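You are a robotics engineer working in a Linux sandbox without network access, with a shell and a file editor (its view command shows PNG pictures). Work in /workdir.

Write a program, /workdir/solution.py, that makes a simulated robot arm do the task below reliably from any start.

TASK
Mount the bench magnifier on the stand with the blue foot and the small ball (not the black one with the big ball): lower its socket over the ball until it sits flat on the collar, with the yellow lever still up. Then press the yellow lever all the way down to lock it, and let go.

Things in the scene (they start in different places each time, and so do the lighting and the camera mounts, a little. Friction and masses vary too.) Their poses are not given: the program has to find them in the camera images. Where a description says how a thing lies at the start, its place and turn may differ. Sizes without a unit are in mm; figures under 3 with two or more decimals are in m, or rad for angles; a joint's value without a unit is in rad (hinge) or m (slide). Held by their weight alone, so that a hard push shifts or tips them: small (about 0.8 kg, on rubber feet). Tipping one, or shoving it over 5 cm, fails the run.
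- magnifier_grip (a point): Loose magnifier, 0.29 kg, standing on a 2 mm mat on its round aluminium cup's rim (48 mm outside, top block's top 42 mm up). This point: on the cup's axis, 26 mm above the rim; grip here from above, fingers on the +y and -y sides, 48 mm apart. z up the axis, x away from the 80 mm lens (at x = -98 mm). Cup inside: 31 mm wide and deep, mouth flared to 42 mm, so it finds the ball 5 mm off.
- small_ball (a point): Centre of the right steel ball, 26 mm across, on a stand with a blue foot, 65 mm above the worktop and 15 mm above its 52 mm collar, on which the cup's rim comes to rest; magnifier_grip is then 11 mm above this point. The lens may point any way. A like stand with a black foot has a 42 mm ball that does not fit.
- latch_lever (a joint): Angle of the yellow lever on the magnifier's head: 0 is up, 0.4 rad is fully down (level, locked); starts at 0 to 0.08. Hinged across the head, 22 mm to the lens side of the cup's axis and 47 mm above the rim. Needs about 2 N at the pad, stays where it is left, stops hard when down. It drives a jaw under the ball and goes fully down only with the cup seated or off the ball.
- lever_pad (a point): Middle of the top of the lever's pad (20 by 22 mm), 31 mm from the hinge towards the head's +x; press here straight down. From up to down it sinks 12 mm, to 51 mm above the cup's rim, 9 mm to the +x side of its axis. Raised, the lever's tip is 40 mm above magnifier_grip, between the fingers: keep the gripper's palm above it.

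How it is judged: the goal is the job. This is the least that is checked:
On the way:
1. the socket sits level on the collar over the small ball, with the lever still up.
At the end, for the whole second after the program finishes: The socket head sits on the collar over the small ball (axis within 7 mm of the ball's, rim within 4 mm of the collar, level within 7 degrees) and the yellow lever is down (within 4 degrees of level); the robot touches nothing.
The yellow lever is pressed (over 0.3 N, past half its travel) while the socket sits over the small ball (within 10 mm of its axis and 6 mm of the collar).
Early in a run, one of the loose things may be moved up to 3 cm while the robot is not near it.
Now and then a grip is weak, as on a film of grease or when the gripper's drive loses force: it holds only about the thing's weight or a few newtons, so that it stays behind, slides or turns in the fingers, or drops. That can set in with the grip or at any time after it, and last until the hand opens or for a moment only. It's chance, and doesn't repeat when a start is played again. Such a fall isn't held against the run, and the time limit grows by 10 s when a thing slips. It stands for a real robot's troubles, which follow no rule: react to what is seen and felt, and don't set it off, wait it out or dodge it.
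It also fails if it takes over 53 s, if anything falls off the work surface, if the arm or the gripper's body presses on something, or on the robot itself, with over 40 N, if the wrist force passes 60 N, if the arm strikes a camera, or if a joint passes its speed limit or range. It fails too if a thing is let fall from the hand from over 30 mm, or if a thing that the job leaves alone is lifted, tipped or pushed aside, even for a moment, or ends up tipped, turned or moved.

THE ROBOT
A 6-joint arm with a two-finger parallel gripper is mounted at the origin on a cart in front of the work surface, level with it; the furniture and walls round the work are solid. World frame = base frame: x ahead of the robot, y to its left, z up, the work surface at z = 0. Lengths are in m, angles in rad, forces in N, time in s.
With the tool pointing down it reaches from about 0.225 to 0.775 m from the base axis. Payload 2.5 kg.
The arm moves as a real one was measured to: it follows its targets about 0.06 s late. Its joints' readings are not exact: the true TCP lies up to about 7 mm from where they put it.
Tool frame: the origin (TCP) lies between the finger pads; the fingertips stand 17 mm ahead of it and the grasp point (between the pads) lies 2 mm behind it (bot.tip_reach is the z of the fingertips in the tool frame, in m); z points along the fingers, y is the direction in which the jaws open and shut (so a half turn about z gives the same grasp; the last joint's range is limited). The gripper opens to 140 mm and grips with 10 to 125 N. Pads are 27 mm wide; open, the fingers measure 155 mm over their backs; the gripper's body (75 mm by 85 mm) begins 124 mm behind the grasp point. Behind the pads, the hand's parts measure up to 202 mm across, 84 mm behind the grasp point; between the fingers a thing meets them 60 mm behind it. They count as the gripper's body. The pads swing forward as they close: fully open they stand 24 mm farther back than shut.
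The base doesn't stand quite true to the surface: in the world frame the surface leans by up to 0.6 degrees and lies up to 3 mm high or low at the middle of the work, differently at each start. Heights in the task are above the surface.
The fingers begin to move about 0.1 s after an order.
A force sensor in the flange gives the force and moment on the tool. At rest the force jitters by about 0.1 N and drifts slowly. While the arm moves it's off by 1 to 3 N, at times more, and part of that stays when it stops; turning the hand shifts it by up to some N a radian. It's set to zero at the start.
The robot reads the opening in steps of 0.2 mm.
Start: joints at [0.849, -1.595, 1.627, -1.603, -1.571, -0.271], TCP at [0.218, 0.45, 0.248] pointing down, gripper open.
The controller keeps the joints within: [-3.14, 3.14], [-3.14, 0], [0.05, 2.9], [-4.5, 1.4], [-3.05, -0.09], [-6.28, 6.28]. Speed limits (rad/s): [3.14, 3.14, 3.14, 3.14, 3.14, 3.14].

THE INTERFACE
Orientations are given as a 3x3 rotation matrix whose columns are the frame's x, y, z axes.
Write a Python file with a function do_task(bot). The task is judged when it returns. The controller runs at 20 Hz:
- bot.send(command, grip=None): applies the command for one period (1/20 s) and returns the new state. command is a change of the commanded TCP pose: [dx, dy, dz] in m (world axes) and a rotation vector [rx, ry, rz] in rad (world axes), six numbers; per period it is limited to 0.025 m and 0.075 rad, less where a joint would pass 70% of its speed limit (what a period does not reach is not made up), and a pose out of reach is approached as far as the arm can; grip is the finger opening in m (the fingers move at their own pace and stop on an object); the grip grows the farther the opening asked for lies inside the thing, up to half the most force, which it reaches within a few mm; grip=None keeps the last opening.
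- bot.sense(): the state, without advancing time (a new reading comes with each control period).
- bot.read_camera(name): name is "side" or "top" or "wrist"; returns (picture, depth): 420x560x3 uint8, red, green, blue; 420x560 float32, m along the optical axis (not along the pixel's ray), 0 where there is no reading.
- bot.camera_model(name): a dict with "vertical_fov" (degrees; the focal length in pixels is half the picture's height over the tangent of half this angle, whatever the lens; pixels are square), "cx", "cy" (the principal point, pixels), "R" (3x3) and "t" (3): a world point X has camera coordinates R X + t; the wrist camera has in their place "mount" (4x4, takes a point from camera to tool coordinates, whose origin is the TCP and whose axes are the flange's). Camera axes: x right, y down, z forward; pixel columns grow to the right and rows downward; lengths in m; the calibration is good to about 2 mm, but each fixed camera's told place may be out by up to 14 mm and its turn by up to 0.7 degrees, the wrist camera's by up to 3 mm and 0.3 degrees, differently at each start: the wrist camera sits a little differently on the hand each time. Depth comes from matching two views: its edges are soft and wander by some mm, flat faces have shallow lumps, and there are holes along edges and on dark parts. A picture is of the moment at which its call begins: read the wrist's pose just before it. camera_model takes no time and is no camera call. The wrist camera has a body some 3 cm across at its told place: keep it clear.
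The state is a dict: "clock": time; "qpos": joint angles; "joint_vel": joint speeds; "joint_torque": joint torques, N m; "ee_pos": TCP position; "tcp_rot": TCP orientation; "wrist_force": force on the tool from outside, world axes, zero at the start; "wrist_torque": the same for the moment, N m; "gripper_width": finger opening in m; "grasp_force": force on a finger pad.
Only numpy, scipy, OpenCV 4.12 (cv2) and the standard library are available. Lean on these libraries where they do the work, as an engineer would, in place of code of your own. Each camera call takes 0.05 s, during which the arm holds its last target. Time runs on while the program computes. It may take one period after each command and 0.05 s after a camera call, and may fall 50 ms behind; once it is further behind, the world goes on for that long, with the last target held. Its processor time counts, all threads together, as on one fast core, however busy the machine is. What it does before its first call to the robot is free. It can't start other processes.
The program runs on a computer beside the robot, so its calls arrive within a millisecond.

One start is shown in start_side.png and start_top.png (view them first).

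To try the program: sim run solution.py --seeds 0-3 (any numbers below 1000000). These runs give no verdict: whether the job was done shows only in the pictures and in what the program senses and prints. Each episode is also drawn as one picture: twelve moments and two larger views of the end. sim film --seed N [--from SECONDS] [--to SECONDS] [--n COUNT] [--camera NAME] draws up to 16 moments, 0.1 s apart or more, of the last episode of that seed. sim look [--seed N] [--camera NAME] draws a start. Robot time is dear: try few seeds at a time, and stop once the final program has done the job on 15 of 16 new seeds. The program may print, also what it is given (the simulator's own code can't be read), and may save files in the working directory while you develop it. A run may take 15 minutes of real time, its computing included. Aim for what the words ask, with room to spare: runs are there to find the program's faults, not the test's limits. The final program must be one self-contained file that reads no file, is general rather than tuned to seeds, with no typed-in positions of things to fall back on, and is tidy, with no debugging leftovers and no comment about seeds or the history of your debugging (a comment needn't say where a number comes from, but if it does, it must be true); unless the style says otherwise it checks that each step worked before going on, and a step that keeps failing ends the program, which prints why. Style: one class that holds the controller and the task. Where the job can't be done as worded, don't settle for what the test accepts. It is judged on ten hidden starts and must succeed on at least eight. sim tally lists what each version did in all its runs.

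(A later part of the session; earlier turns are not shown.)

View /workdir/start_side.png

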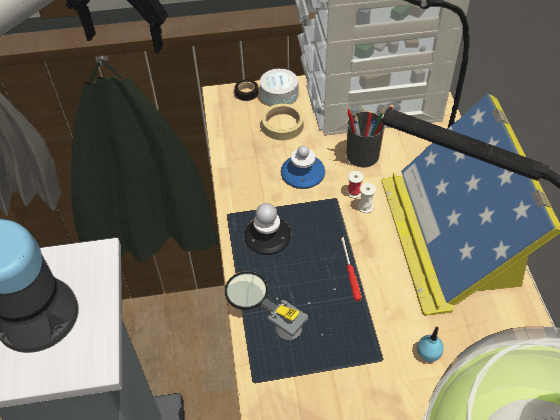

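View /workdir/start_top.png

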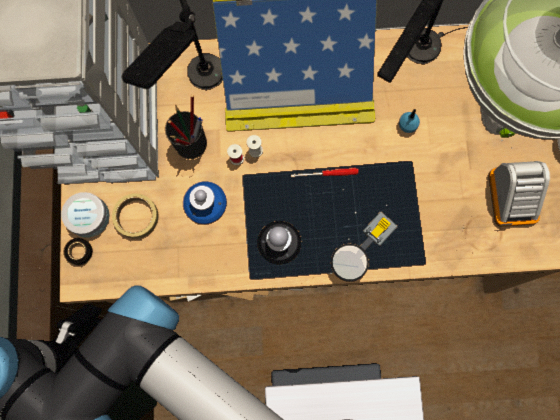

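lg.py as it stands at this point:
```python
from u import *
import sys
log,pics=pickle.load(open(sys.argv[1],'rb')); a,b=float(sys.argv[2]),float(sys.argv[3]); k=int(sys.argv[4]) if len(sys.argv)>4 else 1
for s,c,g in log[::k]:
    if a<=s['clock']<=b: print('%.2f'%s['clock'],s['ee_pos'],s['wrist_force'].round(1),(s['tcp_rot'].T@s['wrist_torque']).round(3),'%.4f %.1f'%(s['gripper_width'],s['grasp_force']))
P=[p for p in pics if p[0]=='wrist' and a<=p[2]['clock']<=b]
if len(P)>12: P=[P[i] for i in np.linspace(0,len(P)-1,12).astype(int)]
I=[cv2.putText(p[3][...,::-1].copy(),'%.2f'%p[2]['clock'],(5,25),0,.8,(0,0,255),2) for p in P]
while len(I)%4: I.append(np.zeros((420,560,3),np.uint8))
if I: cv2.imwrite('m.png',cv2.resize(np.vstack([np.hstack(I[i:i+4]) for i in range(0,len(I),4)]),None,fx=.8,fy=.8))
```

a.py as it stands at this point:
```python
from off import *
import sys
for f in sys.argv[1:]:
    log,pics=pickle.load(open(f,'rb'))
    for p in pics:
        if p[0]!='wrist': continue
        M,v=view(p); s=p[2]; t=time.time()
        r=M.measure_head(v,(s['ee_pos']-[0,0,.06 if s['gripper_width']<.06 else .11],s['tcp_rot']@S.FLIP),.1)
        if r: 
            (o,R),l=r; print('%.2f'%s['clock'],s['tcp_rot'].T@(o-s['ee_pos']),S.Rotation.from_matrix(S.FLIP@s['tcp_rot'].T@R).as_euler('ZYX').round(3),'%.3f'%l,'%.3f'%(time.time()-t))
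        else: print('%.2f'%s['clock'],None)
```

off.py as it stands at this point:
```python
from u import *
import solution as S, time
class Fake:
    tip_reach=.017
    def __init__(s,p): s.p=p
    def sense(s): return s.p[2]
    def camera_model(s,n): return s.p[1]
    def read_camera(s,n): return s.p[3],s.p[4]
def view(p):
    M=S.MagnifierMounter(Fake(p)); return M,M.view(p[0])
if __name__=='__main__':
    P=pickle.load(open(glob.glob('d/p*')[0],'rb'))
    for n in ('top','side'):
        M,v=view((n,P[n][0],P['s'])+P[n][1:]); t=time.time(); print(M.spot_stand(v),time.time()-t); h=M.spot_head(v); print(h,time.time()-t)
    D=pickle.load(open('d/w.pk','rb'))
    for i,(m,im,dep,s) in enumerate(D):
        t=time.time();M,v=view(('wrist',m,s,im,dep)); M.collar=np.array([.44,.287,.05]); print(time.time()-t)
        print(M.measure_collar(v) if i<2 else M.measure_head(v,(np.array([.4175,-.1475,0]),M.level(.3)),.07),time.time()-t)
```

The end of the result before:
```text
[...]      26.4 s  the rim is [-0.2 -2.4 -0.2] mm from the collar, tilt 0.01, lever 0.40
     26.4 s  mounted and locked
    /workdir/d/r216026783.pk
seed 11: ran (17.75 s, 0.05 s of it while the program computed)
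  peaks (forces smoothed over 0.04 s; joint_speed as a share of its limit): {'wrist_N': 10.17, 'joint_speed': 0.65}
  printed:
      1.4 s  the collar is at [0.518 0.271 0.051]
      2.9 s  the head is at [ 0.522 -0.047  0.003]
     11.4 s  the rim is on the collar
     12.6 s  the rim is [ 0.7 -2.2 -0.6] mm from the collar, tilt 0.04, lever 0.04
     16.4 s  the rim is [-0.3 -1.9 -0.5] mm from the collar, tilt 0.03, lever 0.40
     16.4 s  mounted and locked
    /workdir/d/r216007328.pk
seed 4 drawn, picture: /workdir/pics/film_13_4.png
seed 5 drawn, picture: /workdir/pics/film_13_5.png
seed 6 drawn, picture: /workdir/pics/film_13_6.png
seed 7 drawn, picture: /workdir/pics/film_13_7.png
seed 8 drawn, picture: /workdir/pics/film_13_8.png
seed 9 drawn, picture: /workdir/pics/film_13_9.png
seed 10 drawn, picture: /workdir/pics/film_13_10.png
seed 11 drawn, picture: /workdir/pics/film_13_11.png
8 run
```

```bash
cd /workdir; python3 lg.py d/r216026783.pk 5 9 2;  python3 lg.py d/r215910868.pk 6.6 13.6 3; sim film --seed 9 --from 8 --to 16 --n 6 --camera top
```

View /workdir/m.png

View /workdir/pics/film_13_9.png

```text
5.00 [ 0.4837 -0.0856  0.0875] [-0.5 -0.7  1.5] [-0.01   0.004  0.018] 0.0700 0.0
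5.10 [ 0.4837 -0.0856  0.0743] [-0.6 -1.  -0.4] [-0.004 -0.006  0.023] 0.0700 0.0
5.20 [ 0.4835 -0.0855  0.0593] [-1.2  0.  -0. ] [-0.004  0.012  0.035] 0.0700 0.0
5.30 [ 0.4834 -0.0854  0.0447] [ 0.3 -1.4 -0.1] [ 0.004 -0.005  0.013] 0.0700 0.0
5.40 [ 0.4832 -0.0854  0.0344] [ 0.6 -0.6 -0.8] [-0.    -0.009  0.001] 0.0700 0.0
5.50 [ 0.4833 -0.0854  0.0302] [-0.1 -0.4 -0.7] [-0.011 -0.003  0.015] 0.0700 0.0
5.60 [ 0.4834 -0.0854  0.0301] [-0.3 -0.4  0.6] [-0.015 -0.02   0.024] 0.0700 0.0
5.70 [ 0.4835 -0.0855  0.0302] [-0.7 -0.4  0.2] [-0.023 -0.018  0.034] 0.0700 0.0
5.80 [ 0.4837 -0.0855  0.0304] [-2.1 -0.2 10.4] [ 1.658 -0.11  -0.084] 0.0477 6.0
5.90 [ 0.4839 -0.0857  0.0307] [-0.1 -0.3  5.7] [ 0.054 -0.003  0.013] 0.0462 62.8
6.00 [ 0.4838 -0.0857  0.0306] [ 0.2 -0.6  4.8] [-0.03  -0.036 -0.002] 0.0462 62.9
6.15 [ 0.4836 -0.0855  0.0309] [-0.3 -1.  -4.4] [-0.     0.053  0.019] 0.0462 62.1
6.25 [ 0.4831 -0.0853  0.0361] [ 0.2 -0.5 -3.8] [-0.008  0.019  0.012] 0.0462 62.1
6.35 [ 0.4835 -0.0855  0.042 ] [ 0.1 -0.4 -2.2] [-0.025  0.014  0.016] 0.0462 62.2
6.45 [ 0.4834 -0.0854  0.0422] [-0.2 -0.1 -3. ] [0.    0.018 0.016] 0.0462 62.2
6.60 [ 0.4831 -0.0853  0.044 ] [-0.4 -0.5 -3.8] [0.016 0.019 0.013] 0.0462 62.1
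6.70 [ 0.483  -0.0853  0.0523] [ 0.5 -1.  -4. ] [0.023 0.033 0.018] 0.0462 62.1
6.85 [ 0.4827 -0.0851  0.0752] [-0.6 -0.1 -0. ] [-0.041  0.092  0.029] 0.0460 62.0
6.95 [ 0.4835 -0.0854  0.0972] [-0.3 -0.4 -2.8] [0.002 0.026 0.024] 0.0460 62.0
7.10 [ 0.483  -0.0852  0.1224] [-0.4 -0.3  0.1] [-0.044  0.038  0.033] 0.0460 61.9
7.20 [ 0.4837 -0.0856  0.1361] [-0.1 -0.7 -2.9] [ 0.005  0.018 -0.009] 0.0460 62.0
7.40 [ 0.4835 -0.0855  0.1374] [-0.3 -0.  -1.6] [-0.018 -0.001  0.02 ] 0.0460 62.0
7.50 [ 0.4835 -0.0855  0.1311] [-0.4 -0.4 -1.2] [-0.024 -0.004  0.032] 0.0460 62.0
7.60 [ 0.4835 -0.0855  0.1198] [-0.2 -0.5 -1.3] [-0.02   0.002  0.014] 0.0460 62.0
7.70 [ 0.4834 -0.0854  0.1052] [ 0.  -1.1 -2.3] [0.006 0.003 0.019] 0.0460 62.0
7.80 [ 0.4833 -0.0854  0.0904] [-0.1 -0.1 -2.6] [0.009 0.01  0.03 ] 0.0460 62.0
7.90 [ 0.4833 -0.0854  0.0756] [-0.5 -0.7 -3.4] [-0.009 -0.001  0.006] 0.0460 62.0
8.00 [ 0.4832 -0.0853  0.0612] [-0.9 -1.6 -3.7] [0.007 0.01  0.026] 0.0460 62.0
8.10 [ 0.4831 -0.0853  0.0502] [-0.5  0.2 -3.4] [0.011 0.02  0.026] 0.0460 62.0
8.20 [ 0.4831 -0.0853  0.0443] [-0.5 -0.1 -3. ] [-0.009  0.011  0.015] 0.0460 62.0
8.30 [ 0.4831 -0.0853  0.043 ] [-0.1 -0.3 -2.5] [-0.022  0.007  0.018] 0.0460 62.0
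8.40 [ 0.4833 -0.0854  0.0432] [-0.  -0.6 -2.4] [-0.021 -0.006  0.003] 0.0460 62.0
8.50 [ 0.4833 -0.0854  0.0432] [-0.1 -0.6 -2.8] [-0.011 -0.002  0.016] 0.0460 62.0
8.60 [ 0.4834 -0.0854  0.042 ] [-0.4 -0.5 -1.8] [-0.031 -0.006  0.016] 0.0460 62.0
8.70 [ 0.4833 -0.0854  0.0394] [-0.7 -0.5 -2.6] [-0.015  0.007  0.022] 0.0460 62.0
8.80 [ 0.4833 -0.0854  0.0369] [-1.  -1.3 -3.3] [-0.015  0.029  0.041] 0.0460 62.0
8.90 [ 0.4835 -0.0854  0.0346] [-2.2 -0.2  8.4] [0.582 0.067 0.03 ] 0.0460 63.0
9.00 [ 0.4838 -0.0856  0.033 ] [-2.2  0.1  9. ] [0.675 0.031 0.017] 0.0460 65.6
6.66 [ 0.5121 -0.143   0.0271] [-1.2 -3.2 -0. ] [ 0.227 -0.093  0.038] 0.0700 0.0
6.81 [ 0.5123 -0.1431  0.0273] [-1.5 -3.2  0.3] [ 0.218 -0.107  0.026] 0.0700 0.0
6.96 [ 0.5125 -0.1432  0.0276] [-2.1 -2.7  3.9] [0.258 0.021 0.025] 0.0462 62.5
7.11 [ 0.5125 -0.1432  0.0276] [-2.  -2.5  4.2] [0.218 0.104 0.042] 0.0462 62.6
7.36 [ 0.5119 -0.1428  0.0295] [-1.8 -2.3 -5. ] [0.2   0.029 0.046] 0.0462 62.1
7.51 [ 0.5123 -0.1431  0.039 ] [-1.2 -2.5 -2.1] [ 0.154 -0.051  0.049] 0.0462 62.1
7.71 [ 0.512  -0.1429  0.0393] [-1.8 -3.1 -4.8] [ 0.198 -0.02   0.032] 0.0462 62.1
7.86 [ 0.5118 -0.1428  0.0486] [-1.6 -3.1 -5.1] [ 0.194 -0.025  0.04 ] 0.0462 62.1
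8.06 [ 0.5123 -0.143   0.0812] [-0.4 -2.3 -2.4] [ 0.158 -0.117  0.049] 0.0462 62.4
8.31 [ 0.5123 -0.143   0.0974] [-1.4 -2.6 -2.5] [ 0.191 -0.04   0.046] 0.0462 62.4
8.46 [ 0.5123 -0.1431  0.0844] [-1.1 -2.1 -2.8] [ 0.18  -0.02   0.046] 0.0462 62.4
8.61 [ 0.5121 -0.1429  0.0634] [-1.4 -2.2 -2.6] [ 0.234 -0.046  0.053] 0.0462 62.4
8.76 [ 0.5119 -0.1428  0.0441] [-1.  -2.9 -3.6] [0.235 0.009 0.066] 0.0462 62.4
8.91 [ 0.5119 -0.1428  0.036 ] [-1.8 -3.1 -4.4] [ 0.22  -0.04   0.035] 0.0462 62.4
9.06 [ 0.5121 -0.1429  0.036 ] [-1.7 -2.8 -3.2] [ 0.208 -0.034  0.053] 0.0462 62.4
9.21 [ 0.5121 -0.143   0.0358] [-1.5 -2.7 -2.4] [ 0.185 -0.071  0.035] 0.0462 62.4
9.36 [ 0.5121 -0.1429  0.0322] [-1.3 -2.5 -2.6] [ 0.213 -0.052  0.036] 0.0462 62.4
9.51 [ 0.5121 -0.1429  0.0284] [-1.8 -3.2 -3. ] [ 0.223 -0.048  0.055] 0.0462 62.4
9.66 [ 0.5127 -0.1433  0.0275] [-5.  -1.  13.9] [0.581 1.128 0.048] 0.0462 64.0
9.81 [ 0.5123 -0.1431  0.0269] [-1.7 -2.4  0.7] [ 0.201 -0.07   0.039] 0.0699 0.0
9.96 [ 0.5123 -0.1431  0.0268] [-1.4 -2.6  0.5] [ 0.207 -0.067  0.034] 0.0700 0.0
10.11 [ 0.512  -0.1429  0.0339] [-0.9 -2.5 -1.2] [ 0.163 -0.045  0.029] 0.0700 0.0
10.26 [ 0.512  -0.1429  0.0608] [-1.7 -4.2 -2.1] [ 0.208 -0.072  0.044] 0.0700 0.0
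10.41 [ 0.5124 -0.1431  0.1046] [-2.  -2.2  0.8] [ 0.182 -0.056  0.057] 0.0700 0.0
10.56 [ 0.5126 -0.1432  0.1376] [-2.1 -3.1  1.5] [ 0.217 -0.07   0.038] 0.0700 0.0
10.71 [ 0.5126 -0.1432  0.1502] [-1.6 -2.7  1.2] [ 0.183 -0.077  0.044] 0.0700 0.0
10.96 [ 0.5123 -0.1431  0.15  ] [-1.4 -2.7  0.4] [ 0.189 -0.087  0.032] 0.0700 0.0
11.11 [ 0.511 -0.143  0.15 ] [-1.1 -2.1 -0.2] [ 0.152 -0.078  0.025] 0.0700 0.0
11.26 [ 0.508  -0.1429  0.15  ] [-1.9 -1.5 -0.3] [ 0.145 -0.097  0.018] 0.0700 0.0
11.41 [ 0.5039 -0.1427  0.15  ] [-0.9 -1.5  0.3] [ 0.074 -0.078  0.012] 0.0700 0.0
11.56 [ 0.4998 -0.1426  0.15  ] [-1.  -1.1 -0.1] [ 0.047 -0.07  -0.025] 0.0700 0.0
11.71 [ 0.4956 -0.1424  0.15  ] [-0.6 -1.6  0.7] [ 0.04  -0.082 -0.023] 0.0700 0.0
11.86 [ 0.4915 -0.1422  0.15  ] [-0.4 -1.7  0.4] [-0.013 -0.038 -0.016] 0.0700 0.0
12.01 [ 0.4874 -0.1421  0.15  ] [ 0.8 -0.  -0.2] [-0.054  0.008  0.002] 0.0700 0.0
12.16 [ 0.4832 -0.1419  0.15  ] [ 1.1 -0.3  0.9] [-0.049  0.029  0.015] 0.0700 0.0
12.31 [ 0.4791 -0.1417  0.15  ] [ 1.3  1.  -0.1] [-0.055  0.065  0.037] 0.0700 0.0
12.46 [ 0.4749 -0.1415  0.15  ] [ 2.3  0.  -0. ] [-0.094  0.112  0.037] 0.0700 0.0
12.61 [ 0.4708 -0.1414  0.15  ] [ 2.2  0.1 -0.2] [-0.087  0.142  0.042] 0.0700 0.0
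12.76 [ 0.4669 -0.1412  0.15  ] [ 3.5 -0.2  0.2] [-0.062  0.137  0.061] 0.0700 0.0
12.91 [ 0.4646 -0.1411  0.15  ] [ 3.6 -0.9 -0.9] [-0.082  0.201  0.106] 0.0700 0.0
13.06 [ 0.464  -0.1411  0.15  ] [ 3.6 -1.1 -0.1] [-0.074  0.206  0.087] 0.0700 0.0
13.41 [ 0.463  -0.1427  0.15  ] [ 2.6 -1.5 -0.1] [-0.171  0.13   0.077] 0.0700 0.0
picture: /workdir/pics/part_0_9.png
```

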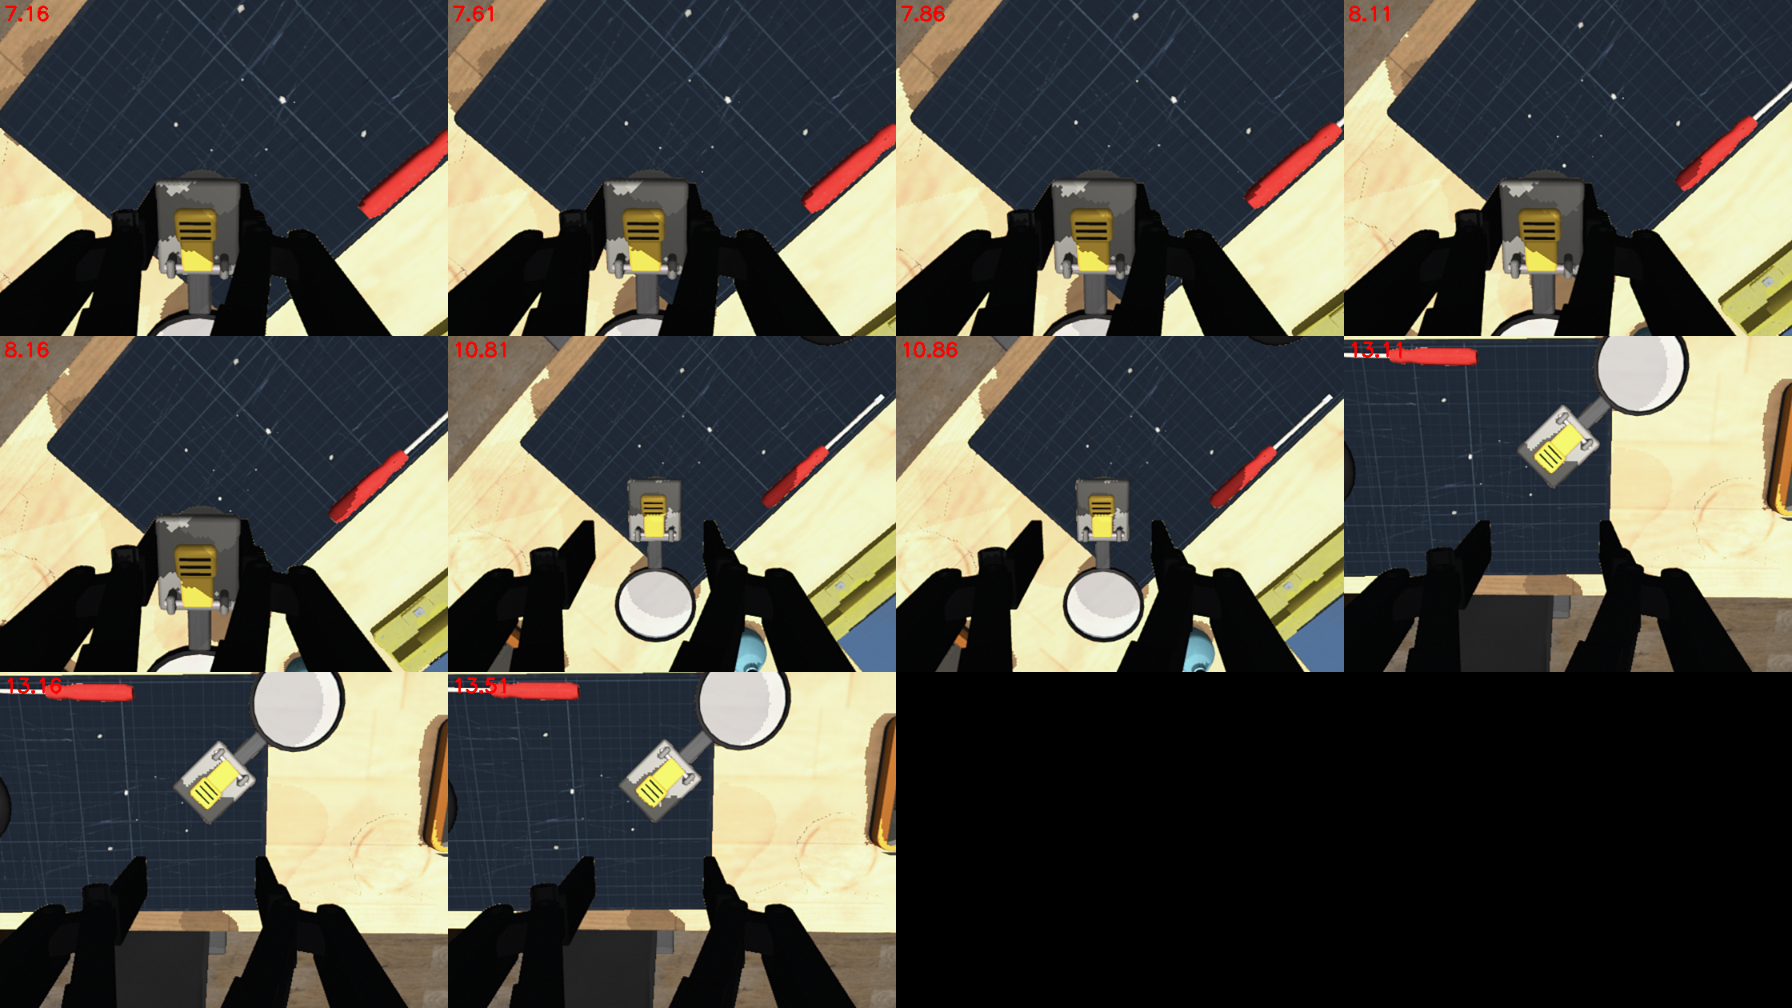

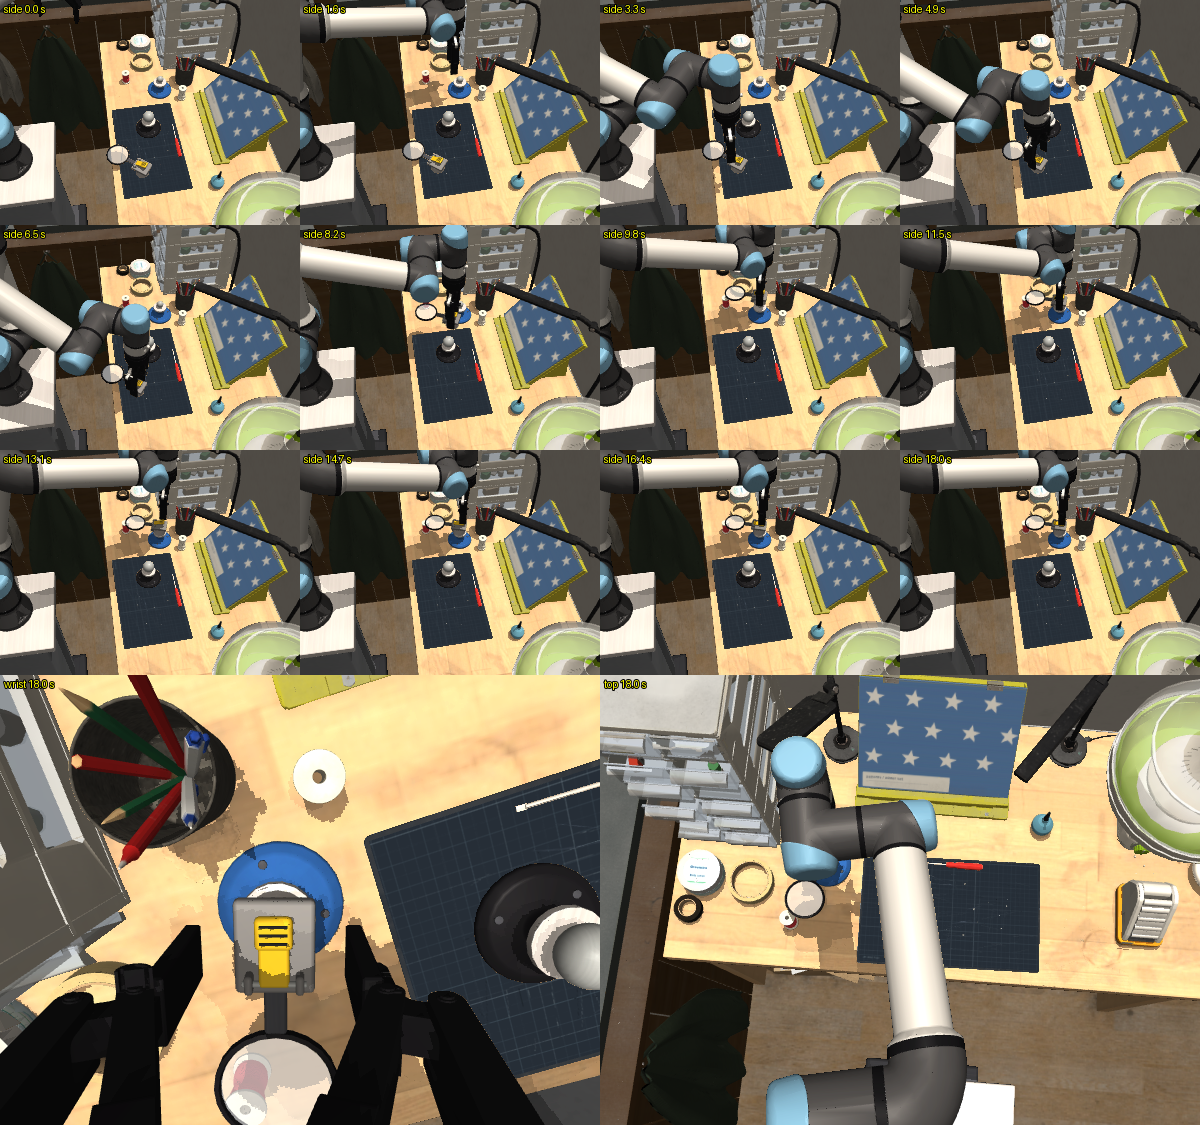

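View /workdir/pics/part_0_9.png

```bash
cd /workdir; python3 a.py d/r215910868.pk | head -24; echo;  python3 a.py d/r216026783.pk | head -16; python3 - <<'E'
from off import *
log,pics=pickle.load(open('d/r215910868.pk','rb'))
o=[]
for p in pics:
    if p[0]=='wrist' and any(abs(p[2]['clock']-t)<.02 for t in (8.11,10.81,13.11)):
        M,v=view(p); im=p[3][...,::-1].copy(); im2=im.copy(); im2[v.yellow]=(255,0,255); im2[np.isnan(v.points[...,0])]=(0,255,0); o.append(np.vstack([im,im2]))
cv2.imwrite('m.png',np.hstack(o))
log,pics=pickle.load(open('d/r215983897.pk','rb'))
M,v=view(pics[0]); st=M.spot_stand(v); print(st); W=v.points+np.r_[np.array([.578,.255])-st[:2],0]
for lo in np.arange(.1,.6,.025):
    k=(W[...,2]>lo)&(W[...,2]<lo+.025)&(W[...,0]>.5)&(W[...,1]>.1); P=W[k]; d=np.hypot(P[:,0]-.586,P[:,1]-.252); i=np.argsort(d)[:5]; print('%.3f'%lo,d[i].mean().round(3),P[i].mean(0))
print(max(l[0]['joint_torque'][0] for l in log),min(l[0]['joint_torque'][0] for l in log))
E
```

View /workdir/m.png

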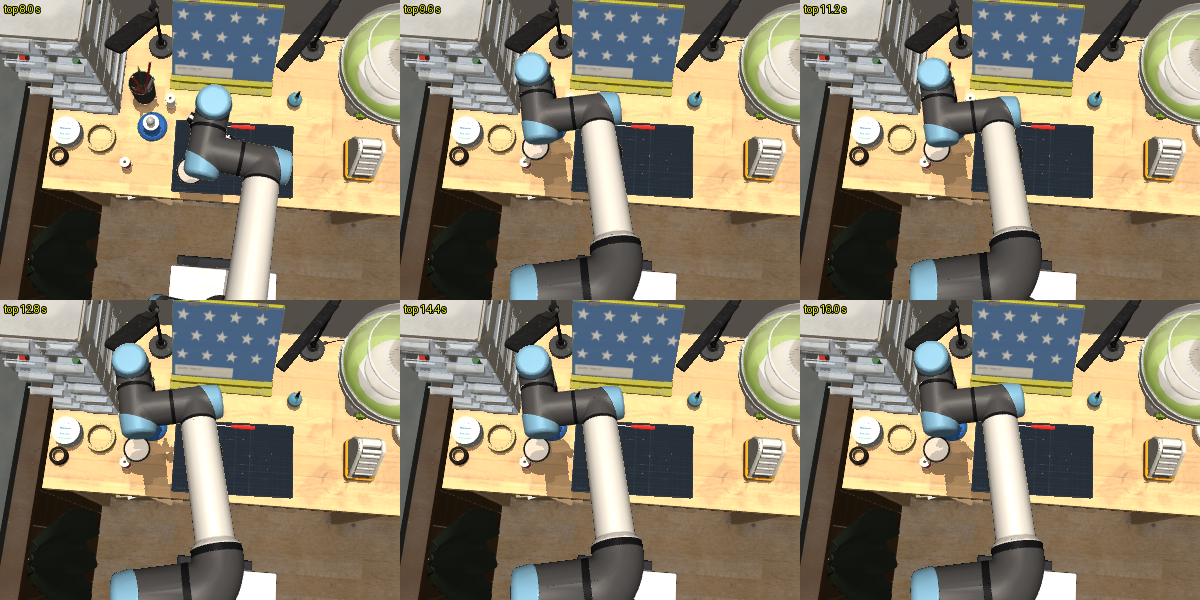

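```text
1.55 None
3.36 None
5.61 [0.0073 0.0011 0.1011] [-0.011 -0.02  -0.006] 0.073 0.017
7.16 [0.0011 0.0047 0.0247] [-0.003 -0.028 -0.006] 0.067 0.034
7.61 [0.0009 0.0031 0.0247] [ 0.001 -0.024 -0.005] 0.066 0.025
7.86 [-0.0001  0.0014  0.0243] [ 0.001  0.001 -0.009] 0.072 0.032
8.11 [ 0.0009 -0.0003  0.0246] [-0.01  -0.024 -0.005] 0.068 0.033
8.16 [0.0006 0.0025 0.0245] [-0.005 -0.016 -0.007] 0.067 0.026
10.81 None
10.86 None
13.11 None
13.16 None
13.51 None
15.76 [0.0075 0.0011 0.101 ] [ 0.003 -0.025 -0.012] 0.074 0.028
17.31 [0.0009 0.0007 0.0246] [ 0.001 -0.027 -0.007] 0.067 0.028
17.71 [0.0009 0.0039 0.0246] [ 0.002 -0.028 -0.003] 0.068 0.028
17.96 [-0.0003  0.0027  0.0242] [-0.003 -0.001 -0.004] 0.072 0.027
18.21 [0.0008 0.0023 0.0245] [ 0.002 -0.028 -0.004] 0.070 0.029
18.46 [-0.0002  0.003   0.0242] [ 0.004 -0.001 -0.008] 0.070 0.027
18.76 [-0.0003  0.0026  0.0242] [ 0.     0.001 -0.006] 0.069 0.029
19.01 [0.0007 0.0028 0.0245] [-0.006 -0.028 -0.007] 0.070 0.028
19.26 [0.0002 0.0028 0.0244] [-0.011 -0.016 -0.006] 0.068 0.030
19.51 [-0.0003  0.0017  0.0242] [ 0.003 -0.    -0.005] 0.072 0.026
19.76 [-0.0004  0.0002  0.0242] [-0.005  0.001 -0.008] 0.071 0.026

1.60 None
3.10 [0.0477 0.0013 0.1437] [-0.237  0.007  0.003] 0.043 0.027
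4.60 [-0.0013 -0.      0.1007] [ 0.002 -0.013  0.002] 0.059 0.022
6.05 [ 0.0009 -0.0026  0.0248] [ 0.002 -0.024 -0.006] 0.047 0.026
6.45 [ 0.0003 -0.0015  0.0246] [ 0.005 -0.014 -0.003] 0.051 0.025
6.70 [0.0003 0.0001 0.0246] [ 0.008 -0.009  0.001] 0.052 0.024
6.95 [ 0.0021 -0.0017  0.0268] [ 0.004 -0.054 -0.009] 0.052 0.023
7.20 [ 0.0028 -0.0018  0.0286] [ 0.006 -0.075 -0.009] 0.051 0.023
7.25 [ 0.0019 -0.0021  0.0282] [ 0.005 -0.05   0.   ] 0.053 0.019
10.35 [ 0.0013 -0.0058  0.1438] [-1.56   0.005  0.001] 0.037 0.020
10.40 [ 0.0019 -0.0056  0.1436] [-1.592  0.001  0.001] 0.036 0.021
11.90 [ 0.0471 -0.0026  0.1438] [-0.209  0.002  0.009] 0.051 0.022
11.95 [ 0.0473 -0.0029  0.1438] [-0.218  0.004  0.004] 0.045 0.023
12.50 [0.0511 0.0135 0.1439] [-0.227  0.008  0.003] 0.032 0.027
14.05 [-0.0014 -0.      0.1007] [-0.01  -0.018  0.004] 0.054 0.023
15.50 [ 0.0002 -0.0039  0.0243] [0.008 0.002 0.003] 0.051 0.027
[0.5907 0.2624 0.05  ]
0.100 0.082 [0.661  0.2837 0.1062]
0.125 0.116 [0.6324 0.3442 0.1308]
0.150 0.121 [0.6156 0.369  0.1548]
0.175 0.122 [0.6151 0.3702 0.1872]
0.200 0.122 [0.6164 0.3698 0.2133]
0.225 0.121 [0.6179 0.3684 0.2401]
0.250 0.119 [0.6187 0.3668 0.2706]
0.275 0.118 [0.6164 0.3664 0.2936]
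0.300 0.118 [0.6156 0.3659 0.3093]
0.325 0.118 [0.6162 0.3657 0.3333]
0.350 0.117 [0.6307 0.3465 0.3603]
0.375 0.117 [0.624  0.3476 0.3848]
0.400 0.114 [0.677  0.3208 0.4193]
0.425 0.062 [0.6425 0.2766 0.4426]
0.450 0.046 [0.6218 0.2804 0.4738]
0.475 0.045 [0.6229 0.2782 0.4782]
0.500 0.12 [0.6202 0.3672 0.5109]
0.525 0.122 [0.6197 0.3693 0.5264]
0.550 nan [nan nan nan]
0.575 nan [nan nan nan]
35.051494203377004 -12.278742335658912
<stdin>:11: RuntimeWarning: Mean of empty slice.
numpy/_core/_methods.py:144: RuntimeWarning: invalid value encountered in scalar divide
  ret = ret.dtype.type(ret / rcount)
numpy/_core/_methods.py:136: RuntimeWarning: invalid value encountered in divide
  ret = um.true_divide(
```

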